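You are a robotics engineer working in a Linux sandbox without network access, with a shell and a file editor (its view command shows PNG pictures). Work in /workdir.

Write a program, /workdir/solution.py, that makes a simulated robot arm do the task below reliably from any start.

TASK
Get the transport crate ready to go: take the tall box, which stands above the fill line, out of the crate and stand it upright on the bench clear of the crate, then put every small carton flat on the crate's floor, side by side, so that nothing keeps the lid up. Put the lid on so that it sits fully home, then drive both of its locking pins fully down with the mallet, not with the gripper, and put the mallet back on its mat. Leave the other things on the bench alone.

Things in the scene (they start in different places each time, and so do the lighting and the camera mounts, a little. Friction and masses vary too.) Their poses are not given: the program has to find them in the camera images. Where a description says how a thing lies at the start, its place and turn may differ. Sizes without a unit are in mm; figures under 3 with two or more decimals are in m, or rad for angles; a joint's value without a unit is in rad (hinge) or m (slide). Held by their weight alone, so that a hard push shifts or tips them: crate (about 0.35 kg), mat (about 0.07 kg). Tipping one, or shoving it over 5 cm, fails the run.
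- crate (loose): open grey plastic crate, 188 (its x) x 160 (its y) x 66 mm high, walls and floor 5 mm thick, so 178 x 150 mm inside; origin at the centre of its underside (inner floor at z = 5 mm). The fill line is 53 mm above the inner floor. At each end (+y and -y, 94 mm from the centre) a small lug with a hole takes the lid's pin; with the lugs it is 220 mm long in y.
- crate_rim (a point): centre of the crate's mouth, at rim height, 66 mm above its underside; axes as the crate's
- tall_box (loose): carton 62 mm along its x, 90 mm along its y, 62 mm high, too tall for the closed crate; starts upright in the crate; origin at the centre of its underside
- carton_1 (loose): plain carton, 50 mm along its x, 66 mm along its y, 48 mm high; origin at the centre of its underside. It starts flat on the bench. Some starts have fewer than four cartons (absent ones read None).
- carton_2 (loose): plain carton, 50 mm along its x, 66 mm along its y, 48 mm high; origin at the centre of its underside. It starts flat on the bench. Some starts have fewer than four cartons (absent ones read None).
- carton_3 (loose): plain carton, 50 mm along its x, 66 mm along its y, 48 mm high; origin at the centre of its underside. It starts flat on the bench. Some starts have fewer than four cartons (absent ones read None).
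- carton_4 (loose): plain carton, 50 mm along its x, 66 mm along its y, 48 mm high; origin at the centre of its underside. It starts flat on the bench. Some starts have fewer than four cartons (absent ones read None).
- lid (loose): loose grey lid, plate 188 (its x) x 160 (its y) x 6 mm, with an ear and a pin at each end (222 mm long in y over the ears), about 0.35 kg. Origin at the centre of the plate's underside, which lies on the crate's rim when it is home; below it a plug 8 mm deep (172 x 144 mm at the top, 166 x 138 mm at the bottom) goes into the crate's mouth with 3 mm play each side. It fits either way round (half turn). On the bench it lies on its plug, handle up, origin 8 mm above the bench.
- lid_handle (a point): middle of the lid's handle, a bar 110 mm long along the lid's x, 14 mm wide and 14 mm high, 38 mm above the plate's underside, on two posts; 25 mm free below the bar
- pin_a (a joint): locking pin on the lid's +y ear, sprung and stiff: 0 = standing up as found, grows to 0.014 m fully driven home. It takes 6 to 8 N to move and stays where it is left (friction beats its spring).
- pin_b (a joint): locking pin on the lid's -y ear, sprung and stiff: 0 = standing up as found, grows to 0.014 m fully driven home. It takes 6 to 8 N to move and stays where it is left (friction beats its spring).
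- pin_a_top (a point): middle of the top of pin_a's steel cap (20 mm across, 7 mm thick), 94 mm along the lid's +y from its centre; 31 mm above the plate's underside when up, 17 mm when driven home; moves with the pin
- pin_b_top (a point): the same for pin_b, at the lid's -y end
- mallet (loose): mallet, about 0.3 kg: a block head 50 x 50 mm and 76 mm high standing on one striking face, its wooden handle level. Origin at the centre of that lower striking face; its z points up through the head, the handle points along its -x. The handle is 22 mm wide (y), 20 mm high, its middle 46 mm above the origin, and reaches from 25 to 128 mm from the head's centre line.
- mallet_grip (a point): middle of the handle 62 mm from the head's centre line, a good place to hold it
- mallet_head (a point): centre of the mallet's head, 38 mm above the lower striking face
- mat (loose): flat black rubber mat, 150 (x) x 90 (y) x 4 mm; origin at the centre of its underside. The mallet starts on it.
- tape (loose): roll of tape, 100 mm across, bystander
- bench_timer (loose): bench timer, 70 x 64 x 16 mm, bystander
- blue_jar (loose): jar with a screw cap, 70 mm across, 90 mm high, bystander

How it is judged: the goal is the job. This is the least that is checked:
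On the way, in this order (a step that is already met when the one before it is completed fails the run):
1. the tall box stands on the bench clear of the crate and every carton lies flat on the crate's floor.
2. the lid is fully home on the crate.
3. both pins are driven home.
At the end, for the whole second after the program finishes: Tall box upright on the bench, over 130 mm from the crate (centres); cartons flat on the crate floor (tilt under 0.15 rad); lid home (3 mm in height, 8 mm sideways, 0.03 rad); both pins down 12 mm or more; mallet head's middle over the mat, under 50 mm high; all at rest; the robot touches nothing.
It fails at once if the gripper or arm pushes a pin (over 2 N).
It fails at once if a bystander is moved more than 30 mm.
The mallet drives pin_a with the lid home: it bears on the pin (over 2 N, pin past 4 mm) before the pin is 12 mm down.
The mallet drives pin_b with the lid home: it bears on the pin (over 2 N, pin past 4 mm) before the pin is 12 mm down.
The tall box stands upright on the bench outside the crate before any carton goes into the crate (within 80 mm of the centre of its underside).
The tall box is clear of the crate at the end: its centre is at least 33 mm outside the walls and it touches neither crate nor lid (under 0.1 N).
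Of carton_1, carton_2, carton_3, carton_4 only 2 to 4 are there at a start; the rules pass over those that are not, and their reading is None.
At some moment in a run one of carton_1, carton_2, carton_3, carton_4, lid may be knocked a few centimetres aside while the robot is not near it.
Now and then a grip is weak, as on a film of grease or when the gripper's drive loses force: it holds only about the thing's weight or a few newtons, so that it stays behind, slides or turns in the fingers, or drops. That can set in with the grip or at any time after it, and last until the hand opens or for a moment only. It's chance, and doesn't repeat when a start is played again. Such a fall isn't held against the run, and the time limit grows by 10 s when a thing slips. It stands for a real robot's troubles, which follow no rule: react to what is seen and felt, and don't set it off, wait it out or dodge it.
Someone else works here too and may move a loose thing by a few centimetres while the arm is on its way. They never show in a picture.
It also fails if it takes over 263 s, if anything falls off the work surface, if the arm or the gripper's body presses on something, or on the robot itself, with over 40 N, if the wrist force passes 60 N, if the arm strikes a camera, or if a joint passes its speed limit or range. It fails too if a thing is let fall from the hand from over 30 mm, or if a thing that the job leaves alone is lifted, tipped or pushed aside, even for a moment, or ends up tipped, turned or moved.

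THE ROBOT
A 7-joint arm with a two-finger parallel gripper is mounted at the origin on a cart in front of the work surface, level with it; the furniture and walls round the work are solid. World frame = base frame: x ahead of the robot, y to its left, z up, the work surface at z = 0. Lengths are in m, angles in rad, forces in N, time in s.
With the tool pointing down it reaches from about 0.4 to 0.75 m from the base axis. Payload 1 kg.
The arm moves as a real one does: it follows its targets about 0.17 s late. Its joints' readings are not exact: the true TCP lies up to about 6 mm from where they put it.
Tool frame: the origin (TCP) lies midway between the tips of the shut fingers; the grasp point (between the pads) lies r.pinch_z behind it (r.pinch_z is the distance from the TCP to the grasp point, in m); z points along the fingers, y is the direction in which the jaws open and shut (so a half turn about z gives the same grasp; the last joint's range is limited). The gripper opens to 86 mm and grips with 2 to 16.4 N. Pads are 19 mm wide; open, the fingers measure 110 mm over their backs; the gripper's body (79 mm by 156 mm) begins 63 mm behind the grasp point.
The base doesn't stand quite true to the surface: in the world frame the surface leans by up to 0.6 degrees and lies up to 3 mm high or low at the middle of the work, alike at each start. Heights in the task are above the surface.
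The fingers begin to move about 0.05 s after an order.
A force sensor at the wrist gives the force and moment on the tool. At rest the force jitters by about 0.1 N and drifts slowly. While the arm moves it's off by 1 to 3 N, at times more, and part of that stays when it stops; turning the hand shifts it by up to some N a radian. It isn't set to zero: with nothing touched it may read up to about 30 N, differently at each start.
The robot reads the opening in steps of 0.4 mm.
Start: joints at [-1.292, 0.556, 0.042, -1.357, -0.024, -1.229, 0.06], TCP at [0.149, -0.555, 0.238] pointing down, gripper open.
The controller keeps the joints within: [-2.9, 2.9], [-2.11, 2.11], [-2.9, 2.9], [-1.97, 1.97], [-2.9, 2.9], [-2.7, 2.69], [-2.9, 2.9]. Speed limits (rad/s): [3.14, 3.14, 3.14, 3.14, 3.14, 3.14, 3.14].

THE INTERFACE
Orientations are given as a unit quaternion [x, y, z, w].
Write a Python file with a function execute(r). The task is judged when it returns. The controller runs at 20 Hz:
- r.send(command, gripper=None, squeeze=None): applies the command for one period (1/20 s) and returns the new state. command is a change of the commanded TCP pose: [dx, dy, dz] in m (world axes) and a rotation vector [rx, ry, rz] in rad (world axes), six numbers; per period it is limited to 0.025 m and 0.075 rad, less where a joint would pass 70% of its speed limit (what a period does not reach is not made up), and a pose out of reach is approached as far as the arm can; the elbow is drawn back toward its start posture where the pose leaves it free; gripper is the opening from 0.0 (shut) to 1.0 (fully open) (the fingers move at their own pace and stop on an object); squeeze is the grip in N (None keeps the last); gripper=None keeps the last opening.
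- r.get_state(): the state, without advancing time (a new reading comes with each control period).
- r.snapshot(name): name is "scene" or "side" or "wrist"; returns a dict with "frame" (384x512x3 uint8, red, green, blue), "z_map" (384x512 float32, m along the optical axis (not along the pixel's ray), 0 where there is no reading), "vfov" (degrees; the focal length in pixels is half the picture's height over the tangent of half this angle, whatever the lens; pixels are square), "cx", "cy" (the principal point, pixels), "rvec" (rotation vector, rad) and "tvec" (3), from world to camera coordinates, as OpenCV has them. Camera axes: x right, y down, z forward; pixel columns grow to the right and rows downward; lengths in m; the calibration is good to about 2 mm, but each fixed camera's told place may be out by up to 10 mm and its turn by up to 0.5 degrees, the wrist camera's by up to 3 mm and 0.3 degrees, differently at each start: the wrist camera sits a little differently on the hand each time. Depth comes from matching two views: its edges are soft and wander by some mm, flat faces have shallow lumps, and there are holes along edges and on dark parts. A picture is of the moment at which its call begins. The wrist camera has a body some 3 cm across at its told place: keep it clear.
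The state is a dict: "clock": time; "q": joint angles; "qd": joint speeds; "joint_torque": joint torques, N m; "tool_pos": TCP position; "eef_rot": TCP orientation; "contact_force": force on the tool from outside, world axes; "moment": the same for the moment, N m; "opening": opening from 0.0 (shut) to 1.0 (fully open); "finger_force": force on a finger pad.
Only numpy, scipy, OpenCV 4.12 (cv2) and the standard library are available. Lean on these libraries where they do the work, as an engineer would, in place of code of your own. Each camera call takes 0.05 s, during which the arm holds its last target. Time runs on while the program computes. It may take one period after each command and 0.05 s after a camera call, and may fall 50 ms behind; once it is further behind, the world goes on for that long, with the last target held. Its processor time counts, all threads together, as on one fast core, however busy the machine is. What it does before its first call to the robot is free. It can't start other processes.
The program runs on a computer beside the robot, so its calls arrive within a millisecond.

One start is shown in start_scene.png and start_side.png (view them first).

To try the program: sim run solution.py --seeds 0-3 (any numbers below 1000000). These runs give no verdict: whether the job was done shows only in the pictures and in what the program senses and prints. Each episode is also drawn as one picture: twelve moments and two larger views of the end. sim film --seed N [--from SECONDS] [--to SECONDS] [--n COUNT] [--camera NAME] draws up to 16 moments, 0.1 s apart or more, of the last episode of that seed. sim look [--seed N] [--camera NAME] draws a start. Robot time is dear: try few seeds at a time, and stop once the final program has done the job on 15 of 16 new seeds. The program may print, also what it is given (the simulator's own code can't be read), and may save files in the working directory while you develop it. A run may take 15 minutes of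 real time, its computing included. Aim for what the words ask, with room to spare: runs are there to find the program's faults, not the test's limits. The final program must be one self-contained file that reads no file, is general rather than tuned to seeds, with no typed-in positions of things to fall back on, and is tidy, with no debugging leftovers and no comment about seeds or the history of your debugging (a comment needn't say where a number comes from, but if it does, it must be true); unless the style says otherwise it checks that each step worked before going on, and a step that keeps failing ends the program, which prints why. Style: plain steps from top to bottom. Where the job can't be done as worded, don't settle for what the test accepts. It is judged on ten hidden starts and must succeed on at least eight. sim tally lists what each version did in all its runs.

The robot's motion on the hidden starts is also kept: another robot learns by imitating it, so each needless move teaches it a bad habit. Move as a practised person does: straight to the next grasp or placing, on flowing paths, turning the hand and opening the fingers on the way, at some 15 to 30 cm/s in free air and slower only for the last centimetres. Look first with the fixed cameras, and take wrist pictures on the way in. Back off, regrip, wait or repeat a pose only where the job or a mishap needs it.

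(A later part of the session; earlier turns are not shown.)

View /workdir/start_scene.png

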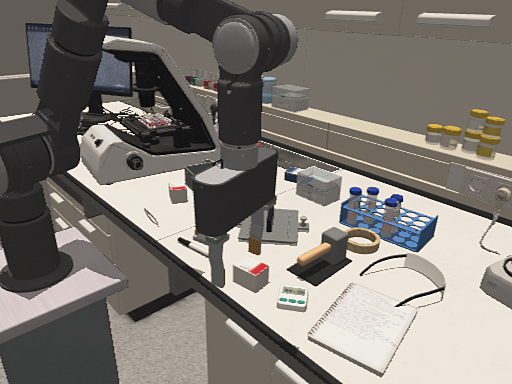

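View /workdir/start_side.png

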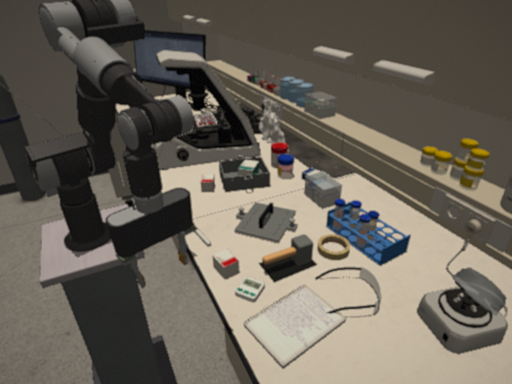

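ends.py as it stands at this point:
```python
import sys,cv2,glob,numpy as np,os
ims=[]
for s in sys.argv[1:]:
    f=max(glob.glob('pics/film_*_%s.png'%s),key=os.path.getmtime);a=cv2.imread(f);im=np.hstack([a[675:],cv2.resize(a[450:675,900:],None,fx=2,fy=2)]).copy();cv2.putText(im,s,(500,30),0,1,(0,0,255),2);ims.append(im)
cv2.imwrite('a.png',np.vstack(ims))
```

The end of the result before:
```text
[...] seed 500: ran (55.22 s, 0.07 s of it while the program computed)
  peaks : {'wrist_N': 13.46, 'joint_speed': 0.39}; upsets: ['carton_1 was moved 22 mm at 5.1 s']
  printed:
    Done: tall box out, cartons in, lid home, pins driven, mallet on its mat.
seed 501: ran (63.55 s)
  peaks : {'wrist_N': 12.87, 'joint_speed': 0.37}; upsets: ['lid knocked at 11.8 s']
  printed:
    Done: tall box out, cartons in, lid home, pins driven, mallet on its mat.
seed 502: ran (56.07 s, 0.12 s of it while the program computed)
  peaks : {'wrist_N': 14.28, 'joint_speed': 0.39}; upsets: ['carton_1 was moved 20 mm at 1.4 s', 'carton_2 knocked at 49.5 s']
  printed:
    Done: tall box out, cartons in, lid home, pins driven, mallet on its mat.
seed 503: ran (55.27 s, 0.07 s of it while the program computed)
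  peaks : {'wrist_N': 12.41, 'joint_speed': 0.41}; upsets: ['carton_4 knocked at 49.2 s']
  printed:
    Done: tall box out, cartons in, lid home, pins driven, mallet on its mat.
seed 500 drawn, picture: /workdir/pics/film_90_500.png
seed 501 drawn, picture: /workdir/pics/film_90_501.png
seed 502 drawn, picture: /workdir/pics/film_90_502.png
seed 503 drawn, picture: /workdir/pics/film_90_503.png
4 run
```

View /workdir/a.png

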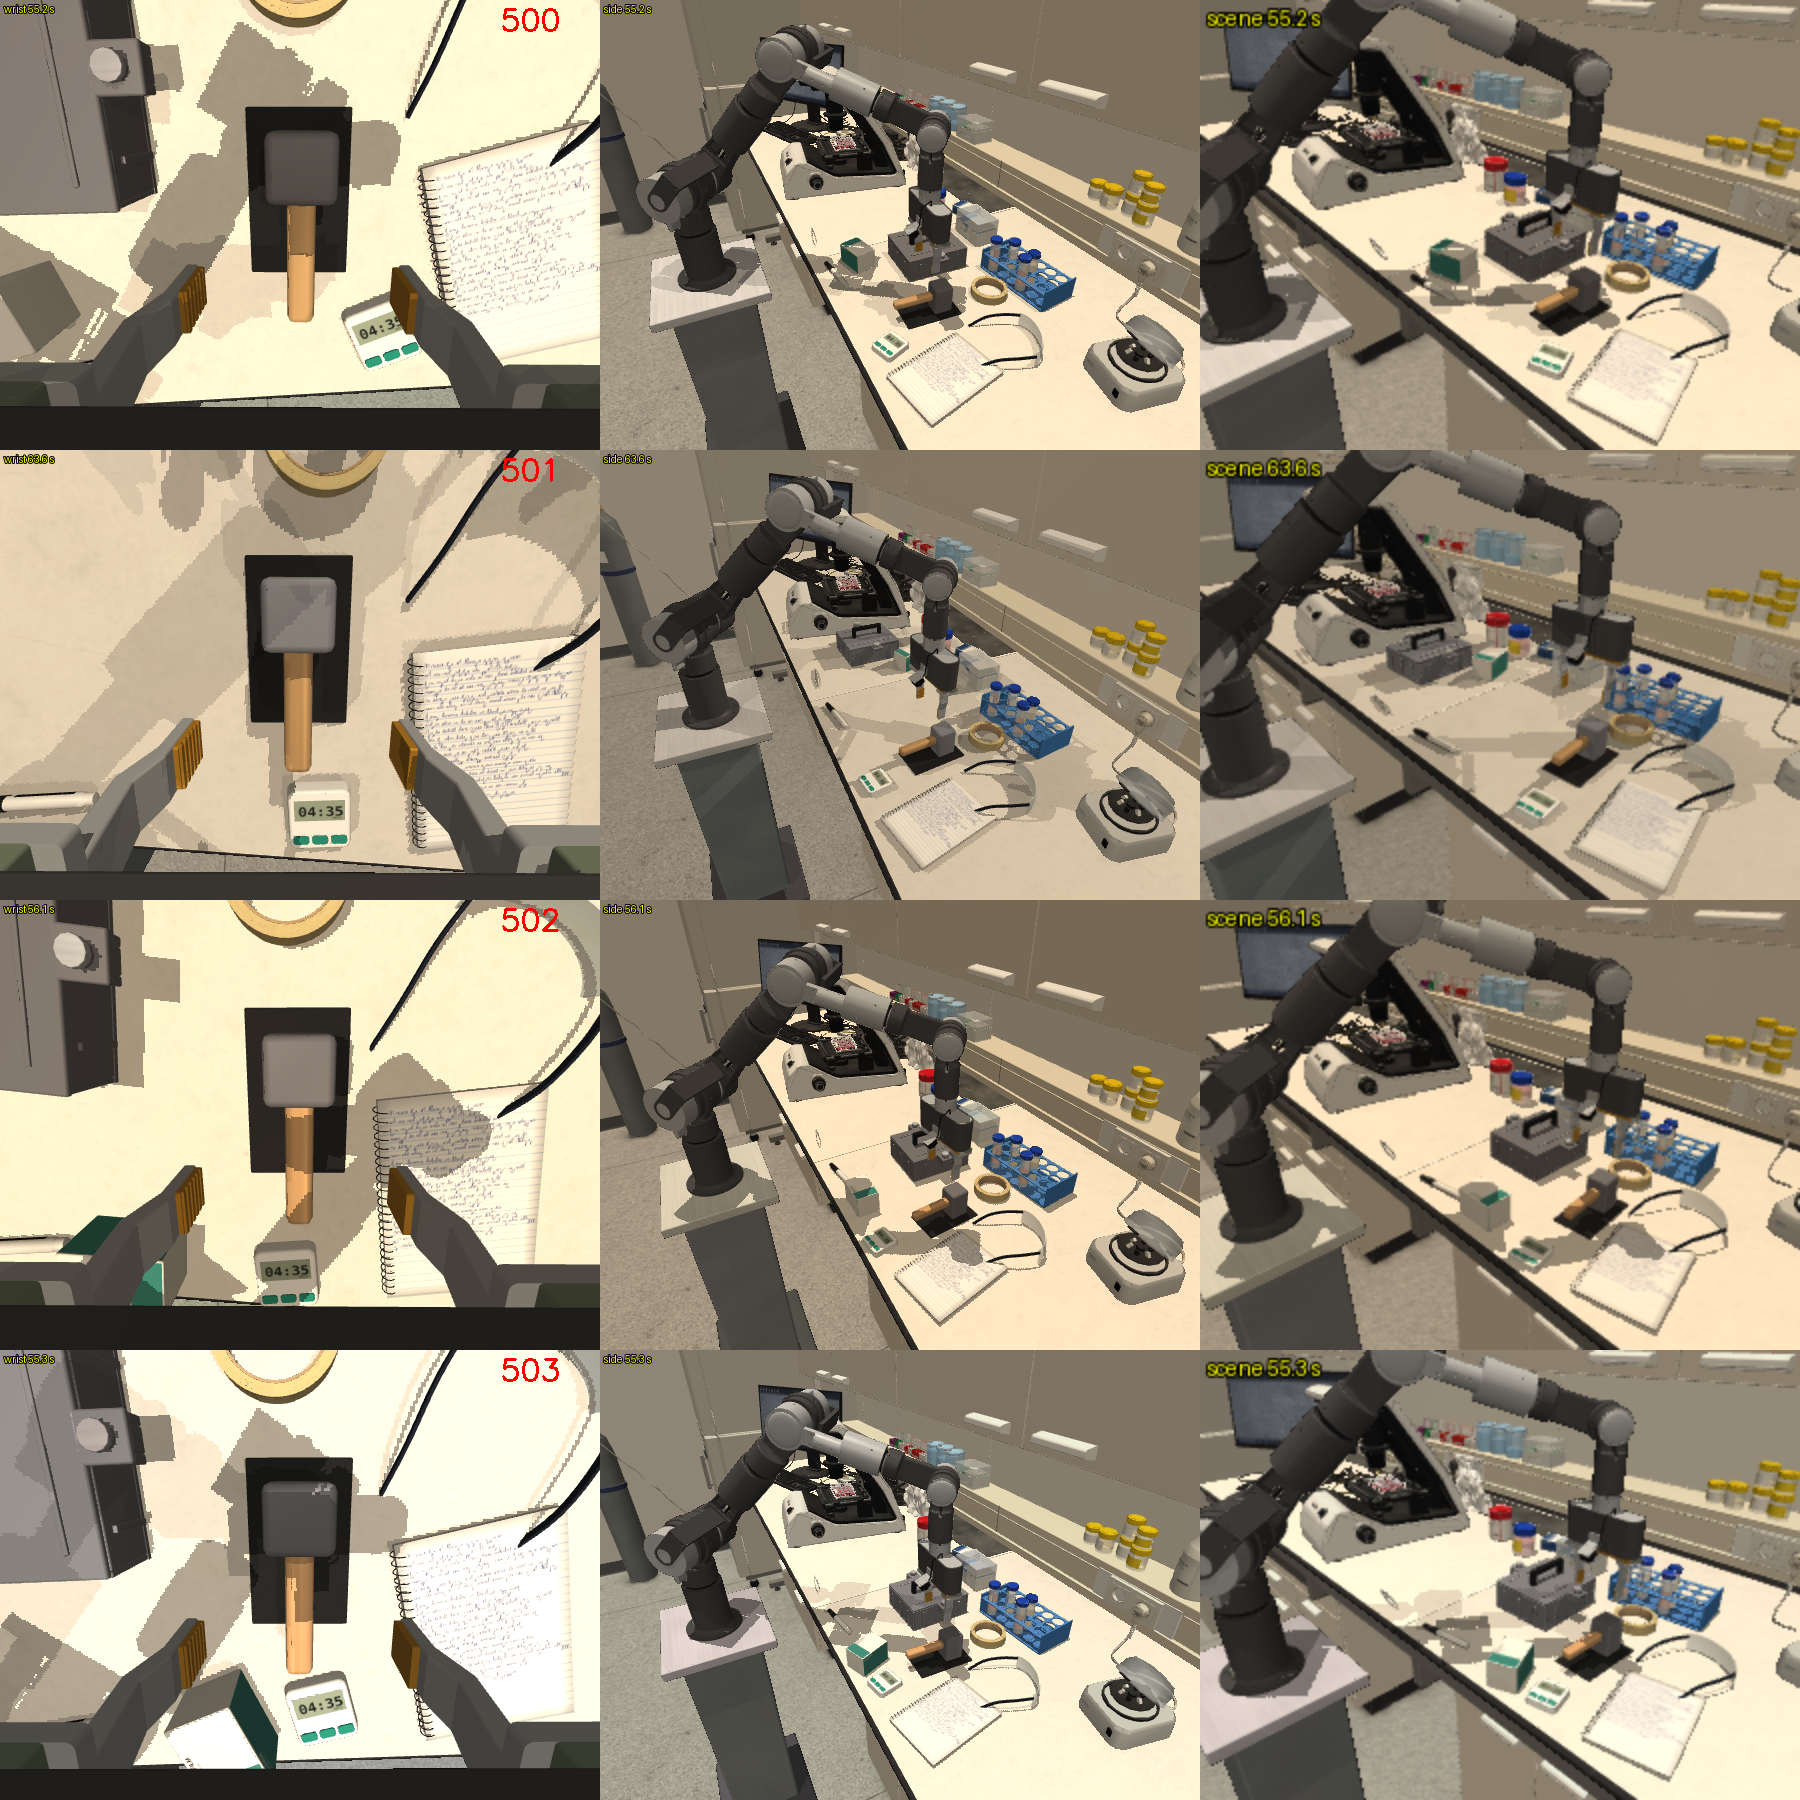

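```bash
cd /workdir && sim run solution.py --seeds 504-507 | sed 's/(forces smoothed.*limit)//'; python3 ends.py 504 505 506 507
```

View /workdir/a.png

```text
seed 504: ran (47.01 s, 0.11 s of it while the program computed)
  peaks : {'wrist_N': 11.98, 'joint_speed': 0.45}; upsets: ['carton_2 knocked at 45.3 s']
  printed:
    4.4 s: the grip on the tall box did not hold
    20.1 s: the carton is not lying as it was last seen
    Done: tall box out, cartons in, lid home, pins driven, mallet on its mat.
seed 505: ran (47.41 s, 0.11 s of it while the program computed)
  peaks : {'wrist_N': 14.54, 'joint_speed': 0.39}; upsets: ['lid knocked at 23.9 s']
  printed:
    Done: tall box out, cartons in, lid home, pins driven, mallet on its mat.
seed 506: ran (60.8 s, 0.05 s of it while the program computed)
  peaks : {'wrist_N': 14.65, 'joint_speed': 0.4}; upsets: ['carton_1 was moved 34 mm at 2.2 s', 'lid knocked at 29.8 s']
  printed:
    Done: tall box out, cartons in, lid home, pins driven, mallet on its mat.
seed 507: ran (61.35 s)
  peaks : {'wrist_N': 14.32, 'joint_speed': 0.33}; upsets: ['carton_4 knocked at 13.0 s']
  printed:
    Done: tall box out, cartons in, lid home, pins driven, mallet on its mat.
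seed 504 drawn, picture: /workdir/pics/film_94_504.png
seed 505 drawn, picture: /workdir/pics/film_94_505.png
seed 506 drawn, picture: /workdir/pics/film_94_506.png
seed 507 drawn, picture: /workdir/pics/film_94_507.png
4 run
```

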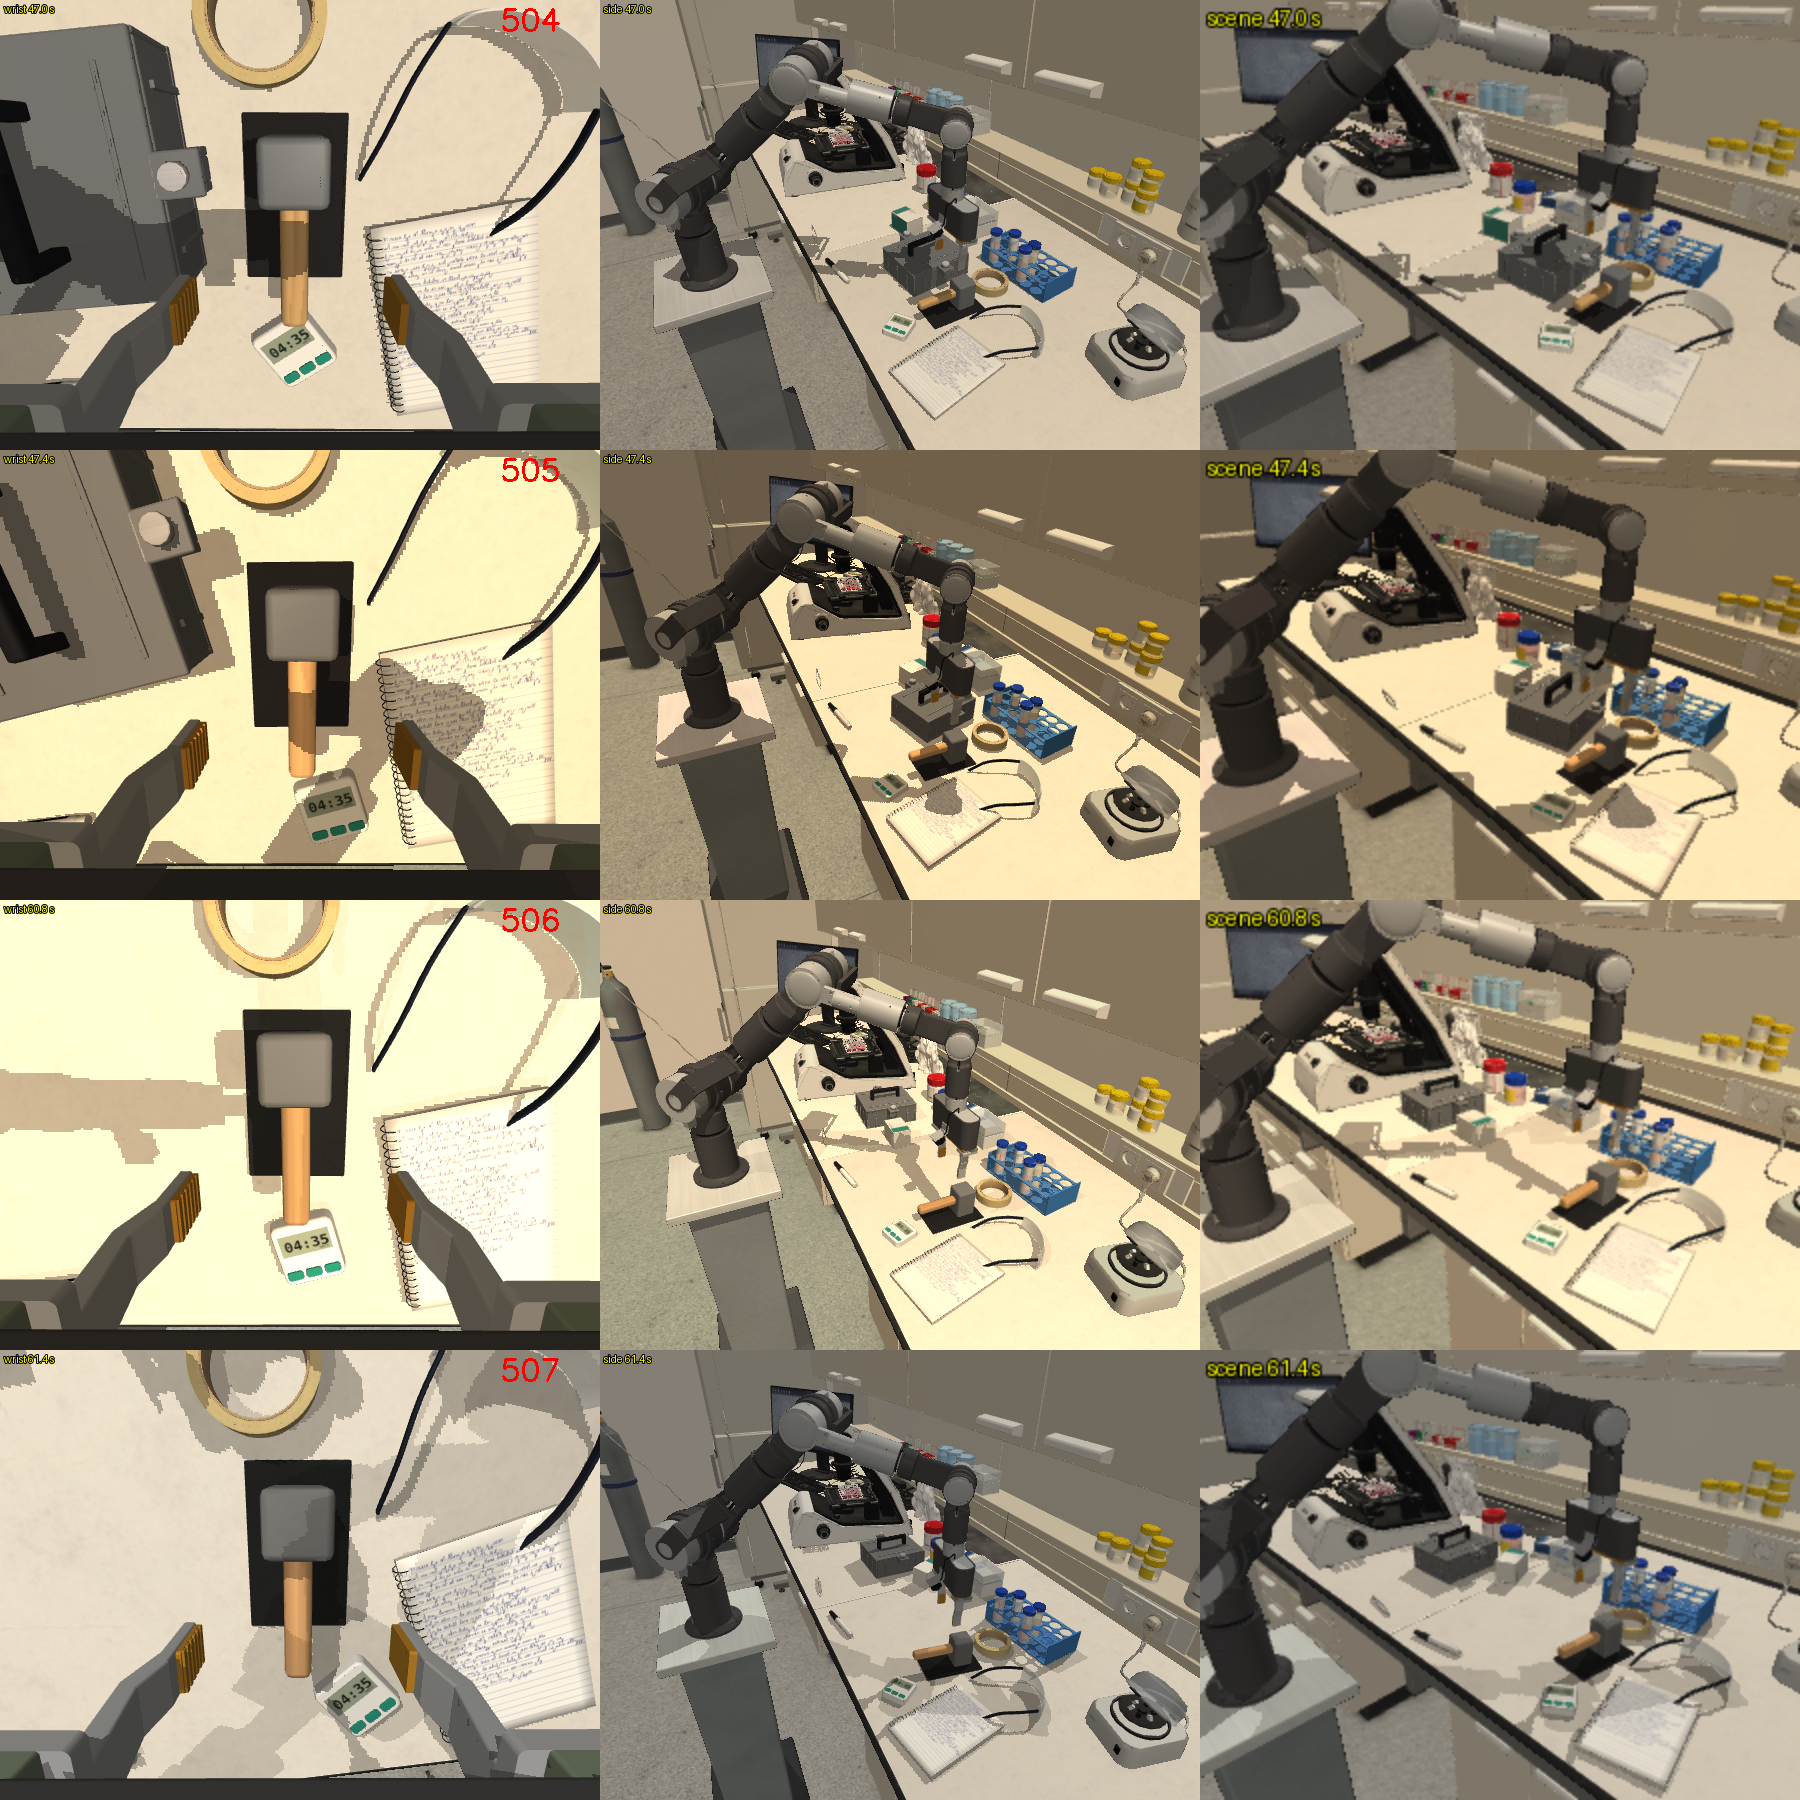

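```bash
cd /workdir && sim film --seed 504 --from 16.5 --to 24 --n 16 --camera wrist | awk '{print $2}' | xargs -I{} cp {} b.png; sim run solution.py --seeds 508-511 | sed 's/(forces smoothed.*limit)//'; python3 ends.py 508 509 510 511
```

View /workdir/b.png

View /workdir/a.png

```text
seed 508: ran (55.21 s, 0.06 s of it while the program computed)
  peaks : {'wrist_N': 12.77, 'joint_speed': 0.43}; upsets: ['carton_1 was moved 34 mm at 8.0 s']
  printed:
    Done: tall box out, cartons in, lid home, pins driven, mallet on its mat.
seed 509: ran (43.31 s, 0.06 s of it while the program computed)
  peaks : {'wrist_N': 13.75, 'joint_speed': 0.38}; upsets: ['carton_3 knocked at 17.7 s']
  printed:
    8.0 s: the carton is not lying as it was last seen
    Done: tall box out, cartons in, lid home, pins driven, mallet on its mat.
seed 510: ran (46.9 s, 0.05 s of it while the program computed)
  peaks : {'wrist_N': 13.96, 'joint_speed': 0.34}; upsets: ['lid knocked at 41.5 s']
  printed:
    Done: tall box out, cartons in, lid home, pins driven, mallet on its mat.
seed 511: ran (59.6 s)
  peaks : {'wrist_N': 13.29, 'joint_speed': 0.39}
  printed:
    Done: tall box out, cartons in, lid home, pins driven, mallet on its mat.
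seed 508 drawn, picture: /workdir/pics/film_98_508.png
seed 509 drawn, picture: /workdir/pics/film_98_509.png
seed 510 drawn, picture: /workdir/pics/film_98_510.png
seed 511 drawn, picture: /workdir/pics/film_98_511.png
4 run
```

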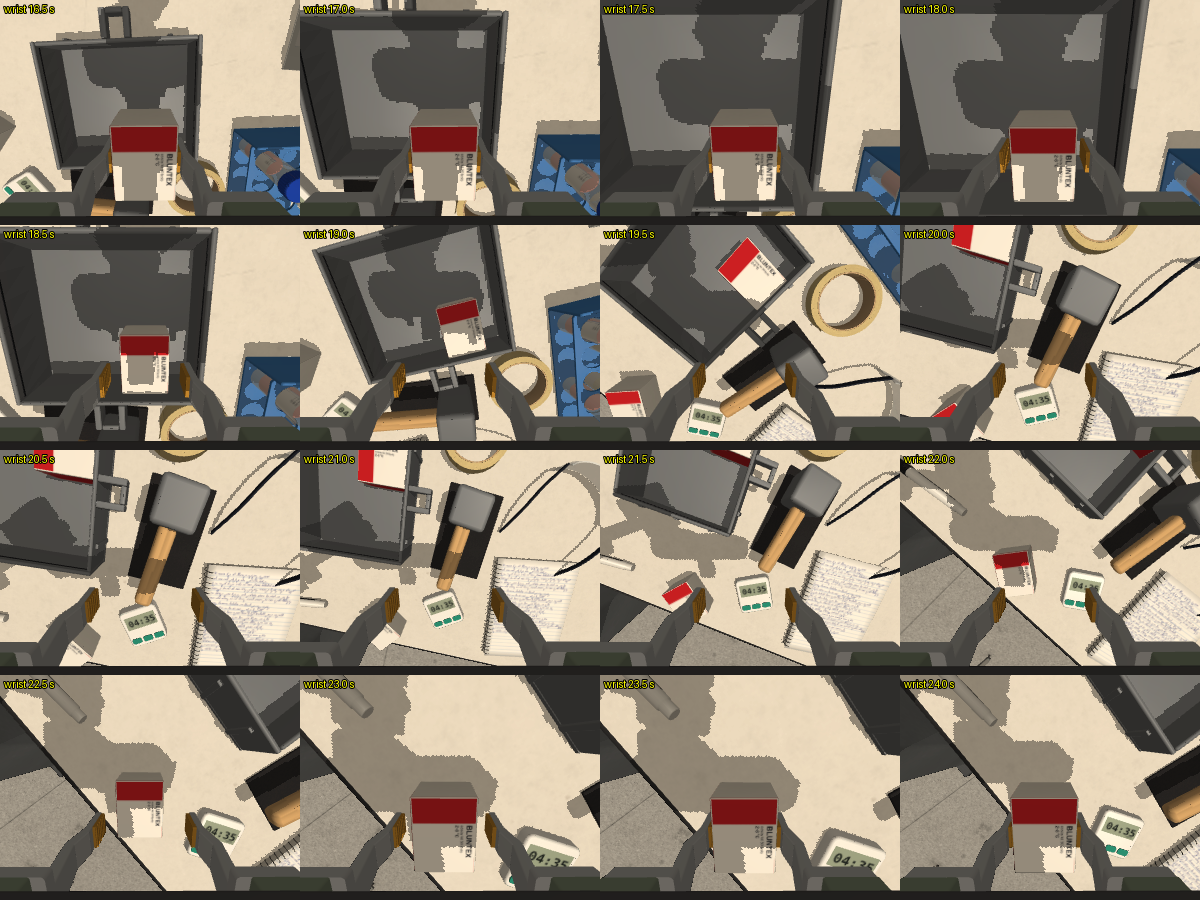

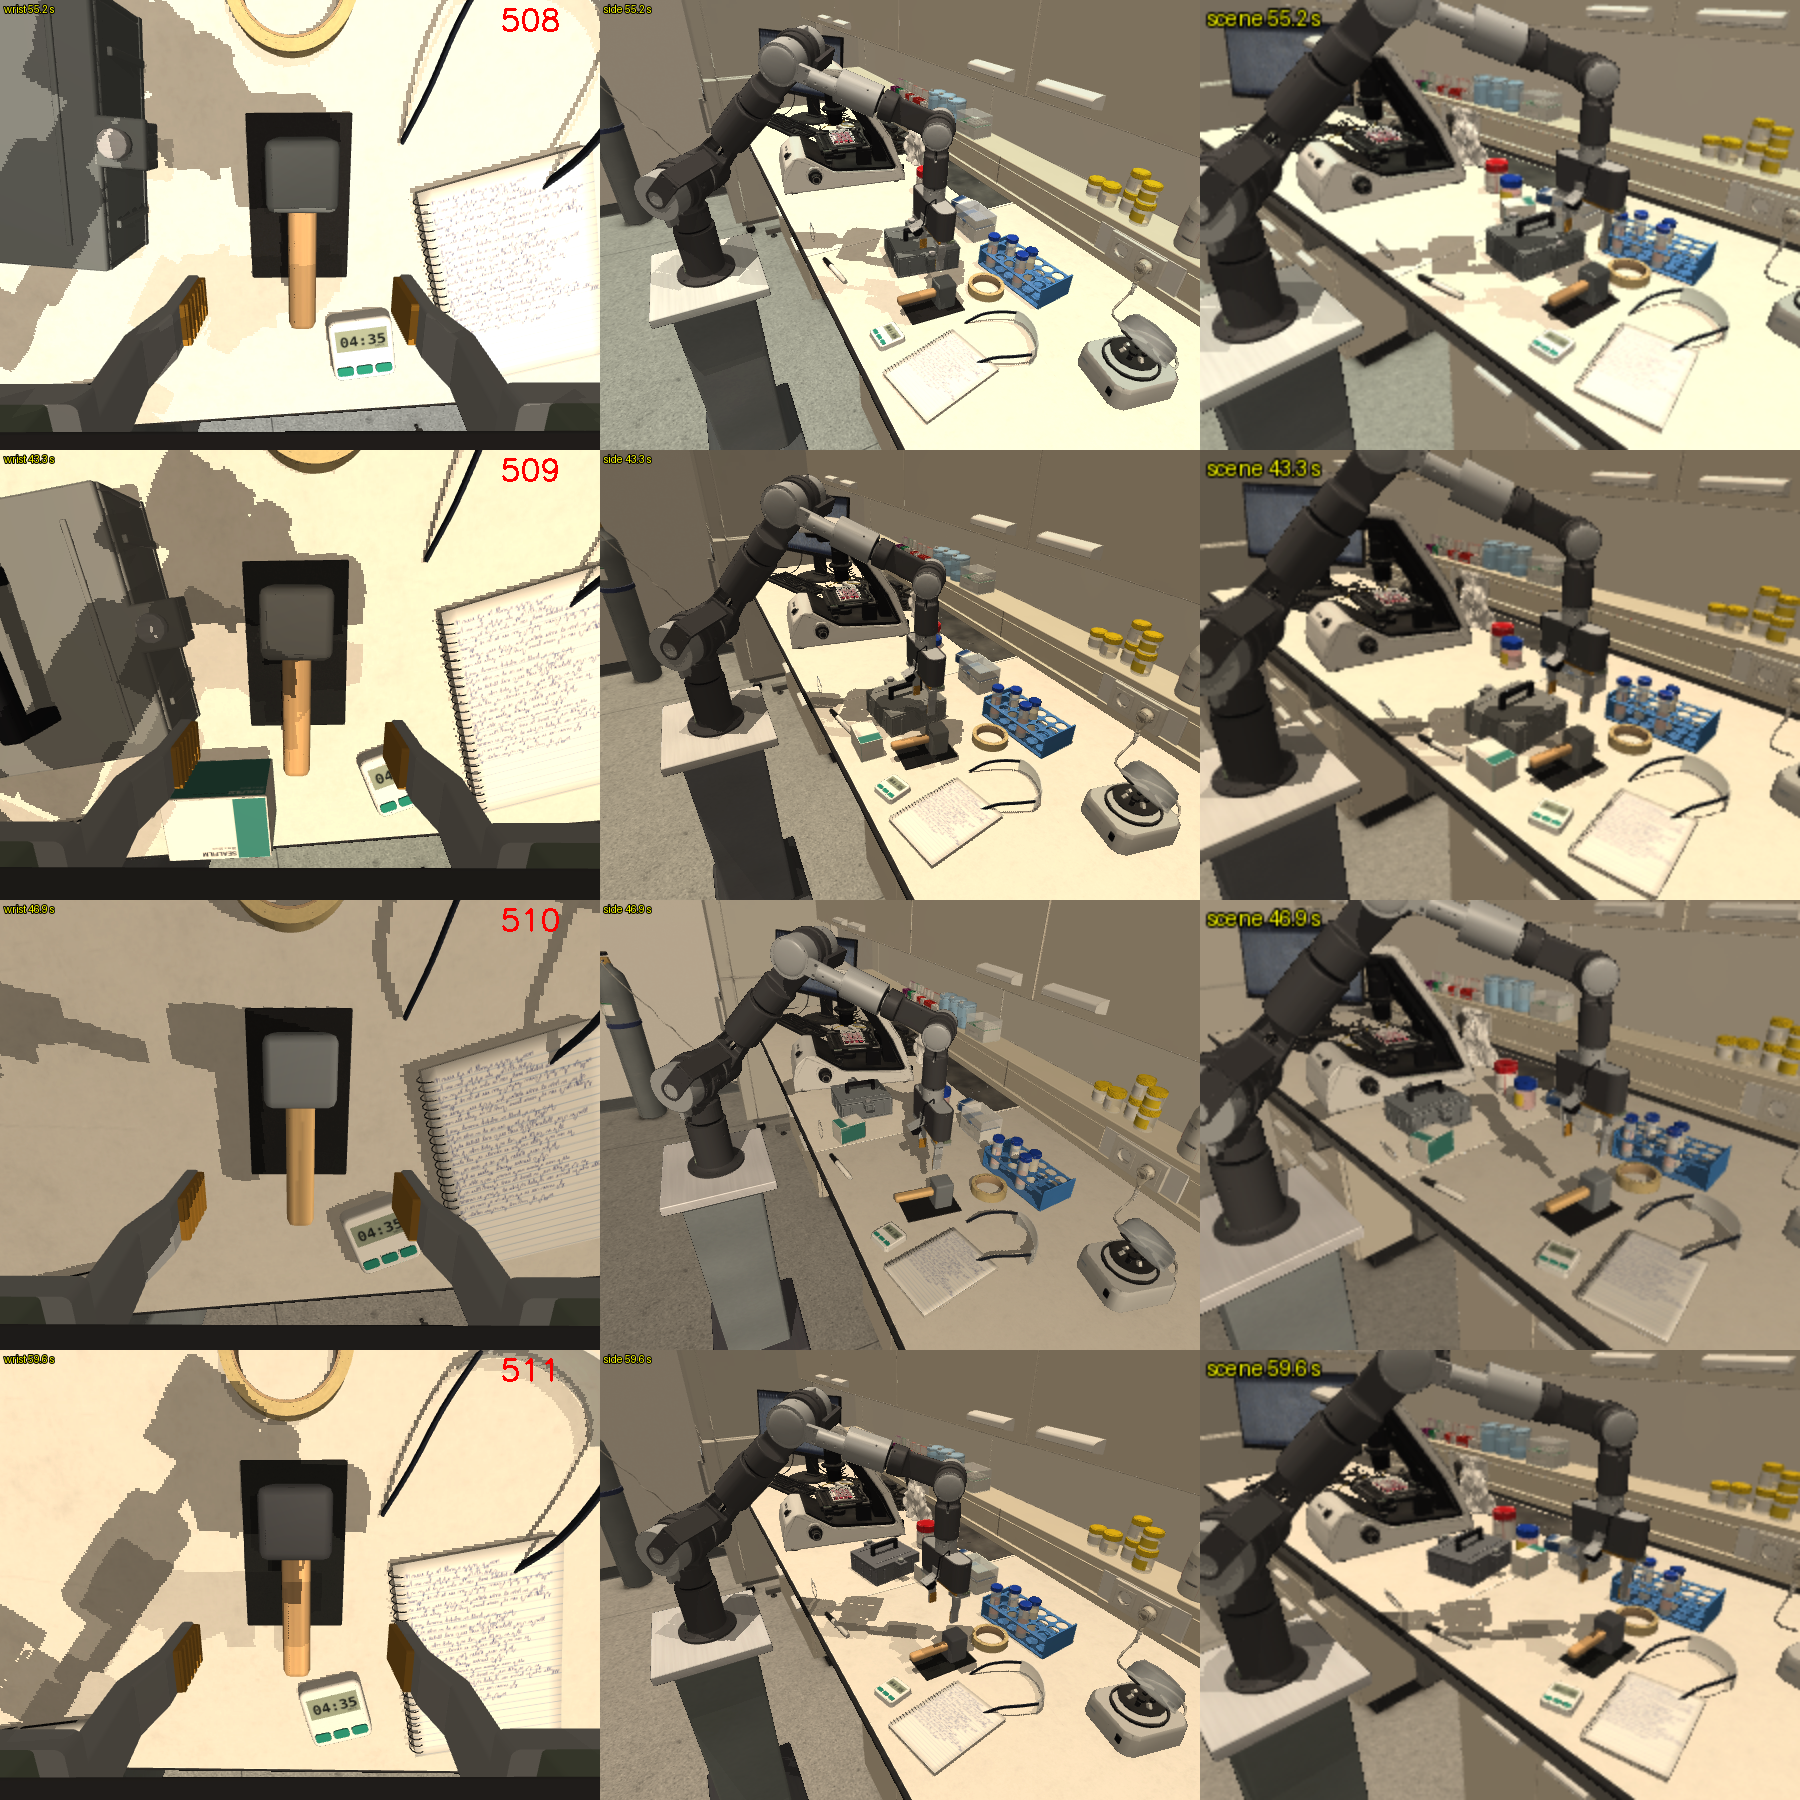

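```bash
cd /workdir && sim film --seed 509 --from 6 --to 11.5 --n 12 --camera wrist | awk '{print $2}' | xargs -I{} cp {} b.png; sim run solution.py --seeds 512-515 | sed 's/(forces smoothed.*limit)//'; python3 ends.py 512 513 514 515; md5sum solution.py; sim tally | tail -3
```

View /workdir/b.png

View /workdir/a.png

```text
seed 512: ran (46.37 s, 0.12 s of it while the program computed)
  peaks : {'wrist_N': 15.37, 'joint_speed': 0.41}
  printed:
    Done: tall box out, cartons in, lid home, pins driven, mallet on its mat.
seed 513: ran (56.15 s, 0.1 s of it while the program computed)
  peaks : {'wrist_N': 13.5, 'joint_speed': 0.43}; upsets: ['carton_1 was moved 31 mm at 1.6 s']
  printed:
    Done: tall box out, cartons in, lid home, pins driven, mallet on its mat.
seed 514: ran (58.75 s)
  peaks : {'wrist_N': 13.29, 'joint_speed': 0.35}
  printed:
    Done: tall box out, cartons in, lid home, pins driven, mallet on its mat.
seed 515: ran (49.42 s, 0.07 s of it while the program computed)
  peaks : {'wrist_N': 13.23, 'joint_speed': 0.38}; upsets: ['carton_3 knocked at 36.8 s']
  printed:
    14.7 s: the carton is not lying as it was last seen
    Done: tall box out, cartons in, lid home, pins driven, mallet on its mat.
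seed 512 drawn, picture: /workdir/pics/film_102_512.png
seed 513 drawn, picture: /workdir/pics/film_102_513.png
seed 514 drawn, picture: /workdir/pics/film_102_514.png
seed 515 drawn, picture: /workdir/pics/film_102_515.png
4 run
802ba0e835d817045fa362213d522339  solution.py
version 11, solution.py: 4 runs, on seeds 300-303; peak wrist force 14 N, highest fall 0 mm, largest shift of a thing to be left alone 0 mm
version 12, solution.py: 16 runs, on seeds 400-415; peak wrist force 15 N, highest fall 0 mm, largest shift of a thing to be left alone 0 mm
version 13, solution.py as it stands: 16 runs, on seeds 500-515; peak wrist force 15 N, highest fall 0 mm, largest shift of a thing to be left alone 0 mm
```

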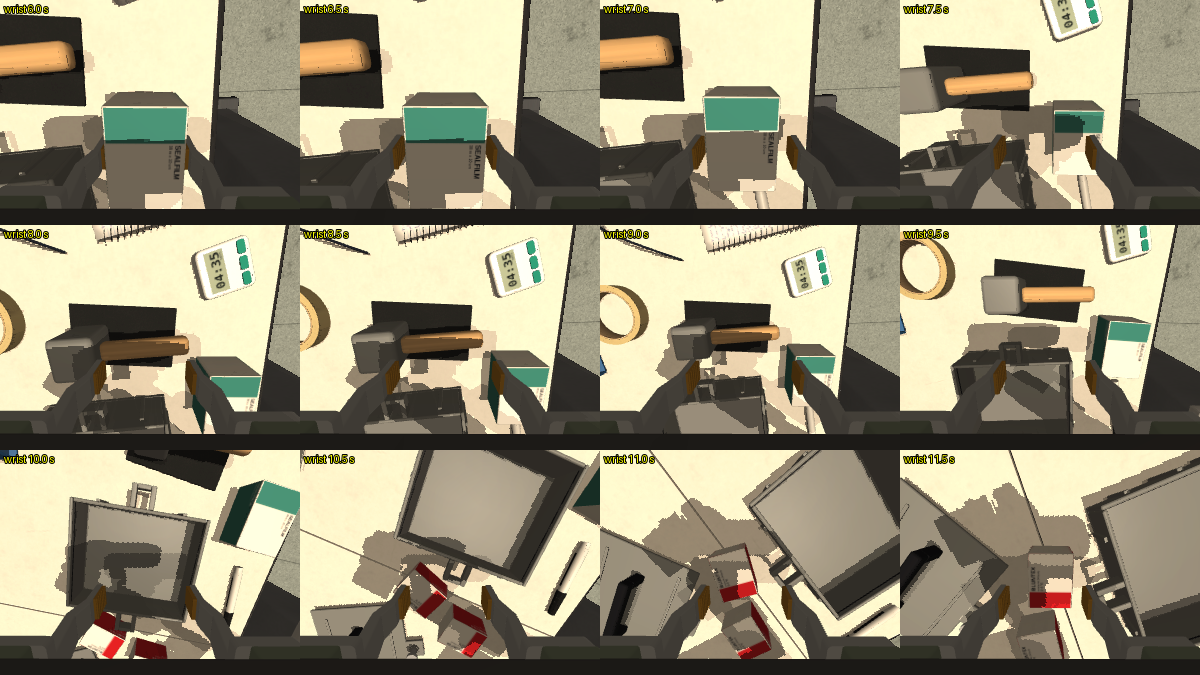

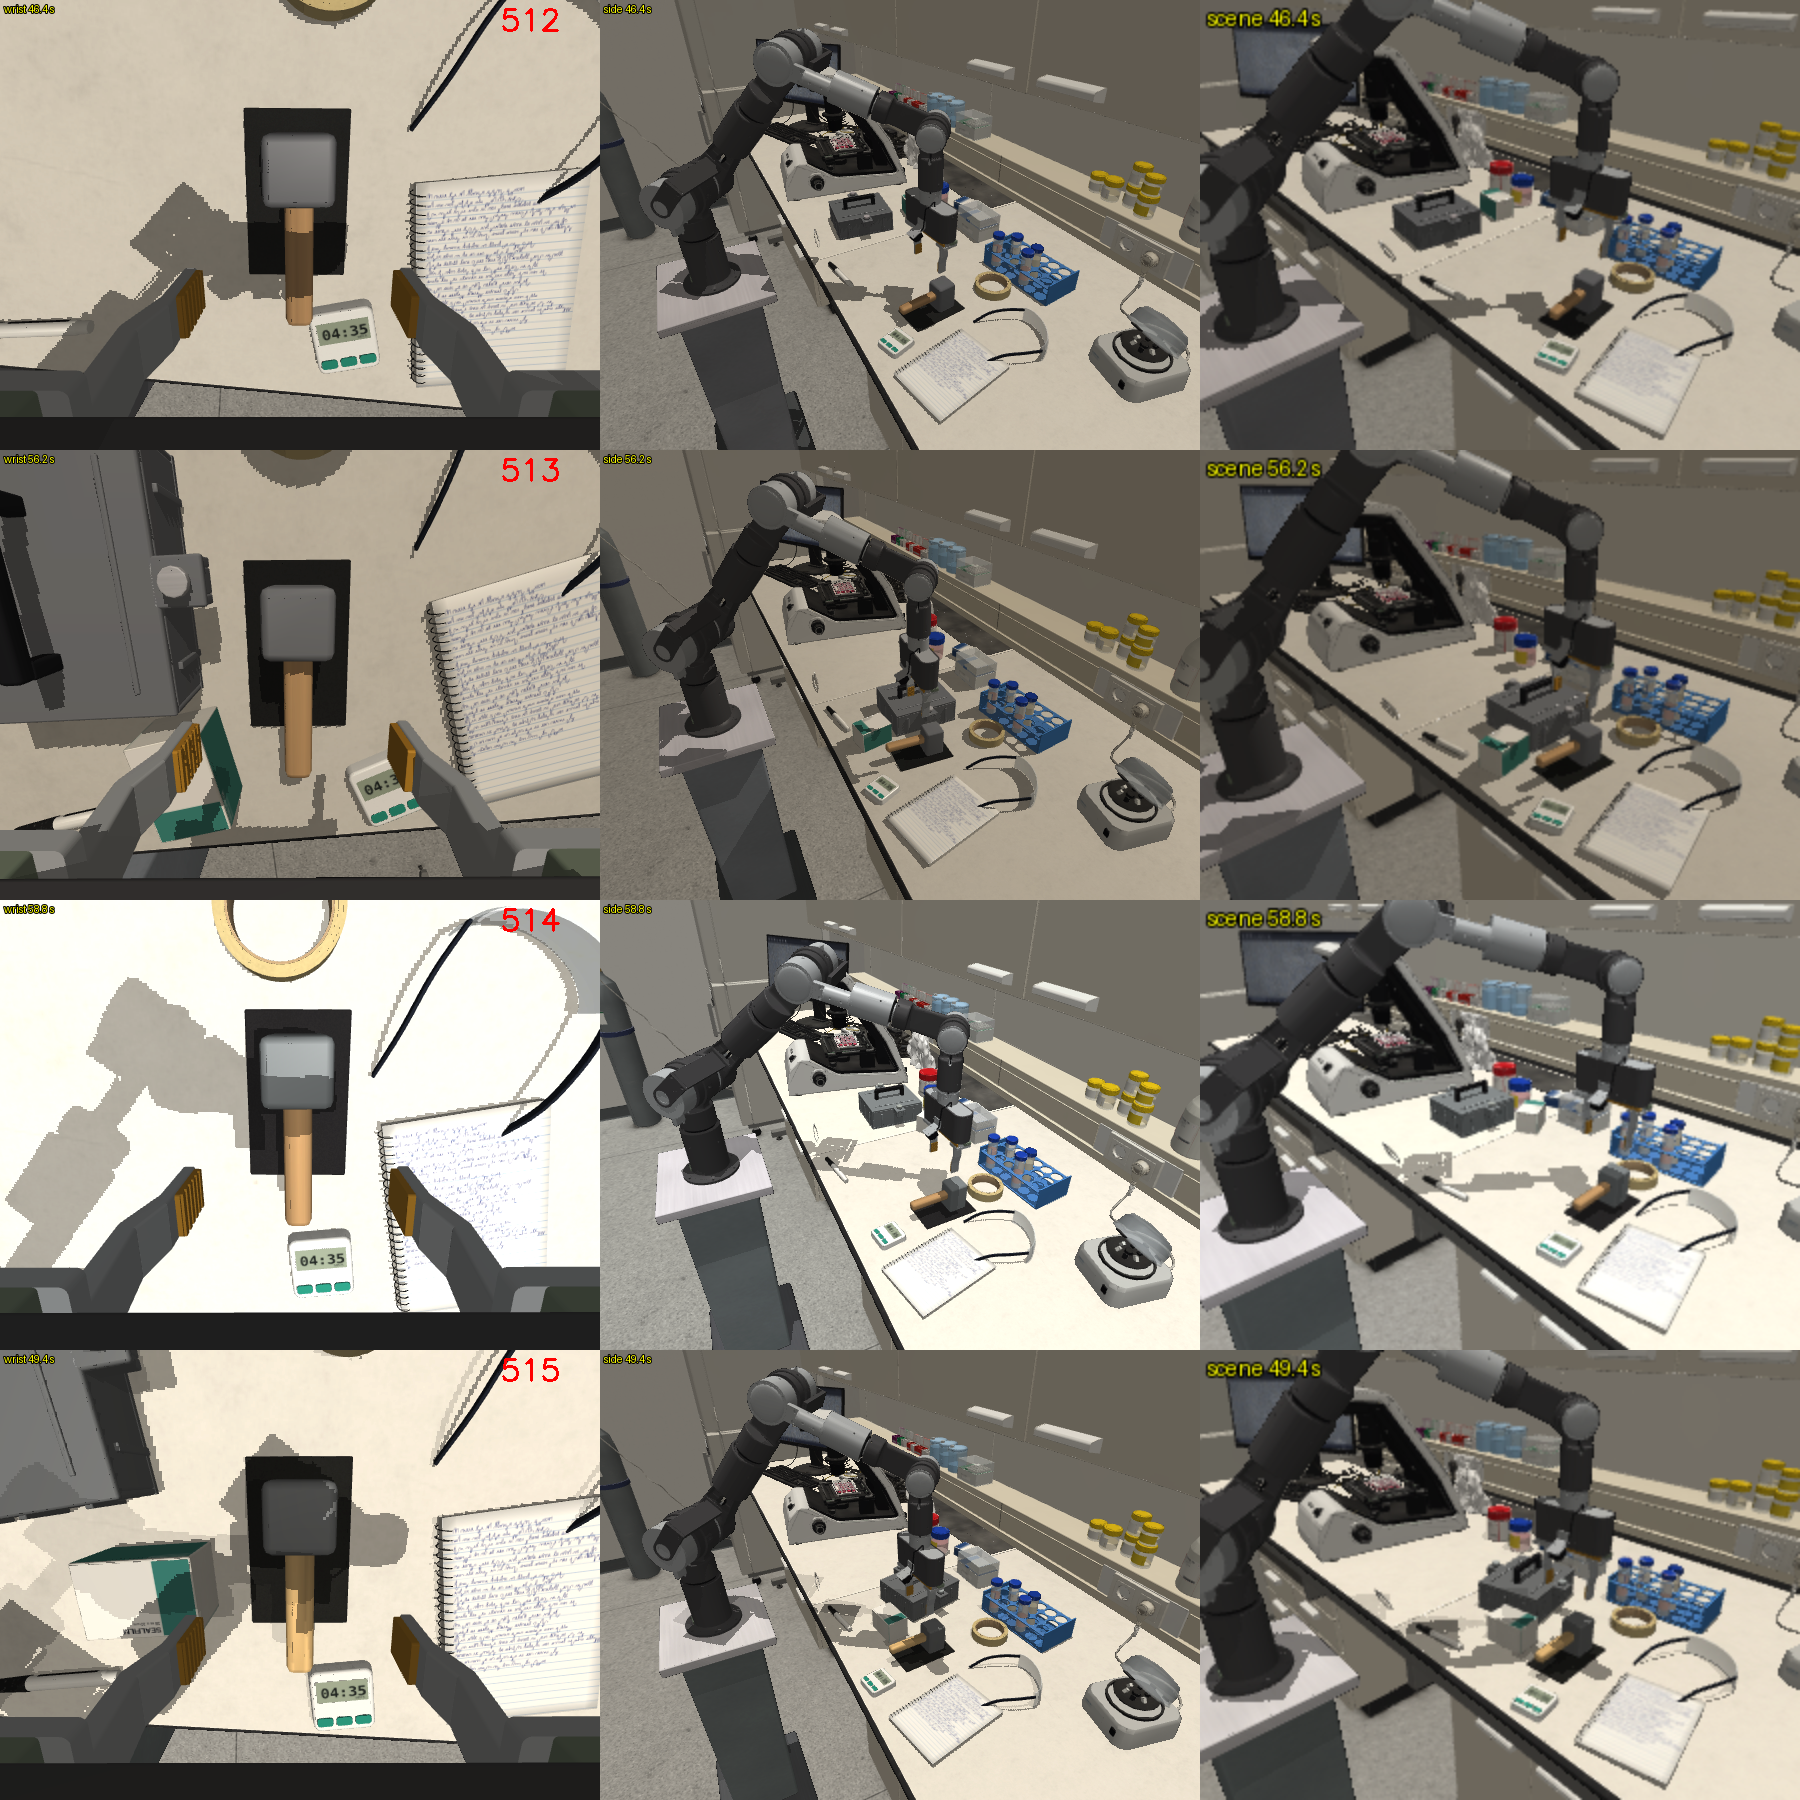

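```bash
cd /workdir && sim film --seed 515 --from 13 --to 17 --n 8 --camera wrist | awk '{print $2}' | xargs -I{} cp {} b.png; grep -n -i -E "seed|debug|open\(|print\(" solution.py; md5sum solution.py
```

View /workdir/b.png

```text
162:def footprint(pose, points, margin=0.0):
217:        blocks = [footprint(pose, block.points()) for block in self.blocks]
871:    blurred = footprint(scene.lid.pose, circle(0.06)) | footprint(scene.mallet.pose, circle(0.04))
1031:        own[footprint(pose, block.points(), 0.008)] = sighting.base + block.top
1140:        bench.set_height(footprint(sighting.pose, block.points()), base + block.top)
1287:    inside = footprint(pose, patch(*CRATE_INSIDE) * 0.92)
1311:               for xy in carton_lumps(scene.bench, footprint(crate, patch(*CRATE_INSIDE)))]
1378:    inside = footprint(scene.crate.pose, patch(*CRATE_INSIDE) * 0.85)
1455:                cap = footprint(np.r_[pin_place(scene, end), 0.0], circle(0.012))
1471:                              load_over=footprint(scene.mat, patch(0.16, 0.1)))
1502:    around = footprint(scene.crate.pose, circle(0.18))
1542:            print(f"{scene.arm.state['clock']:.1f} s: {mishap}")
1553:        print("Done: tall box out, cartons in, lid home, pins driven, mallet on its mat.")
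1555:        print(f"Stopped: {reason}.")
802ba0e835d817045fa362213d522339  solution.py
```

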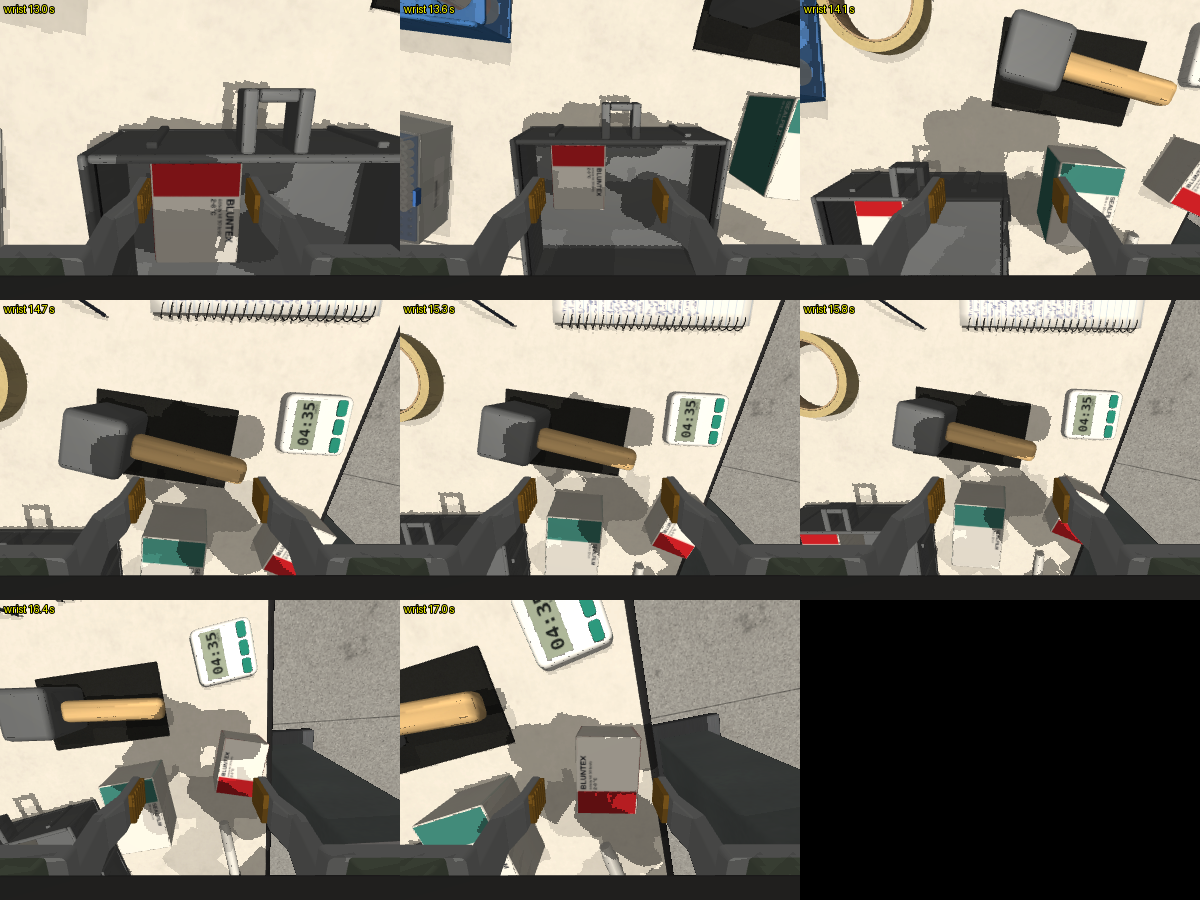

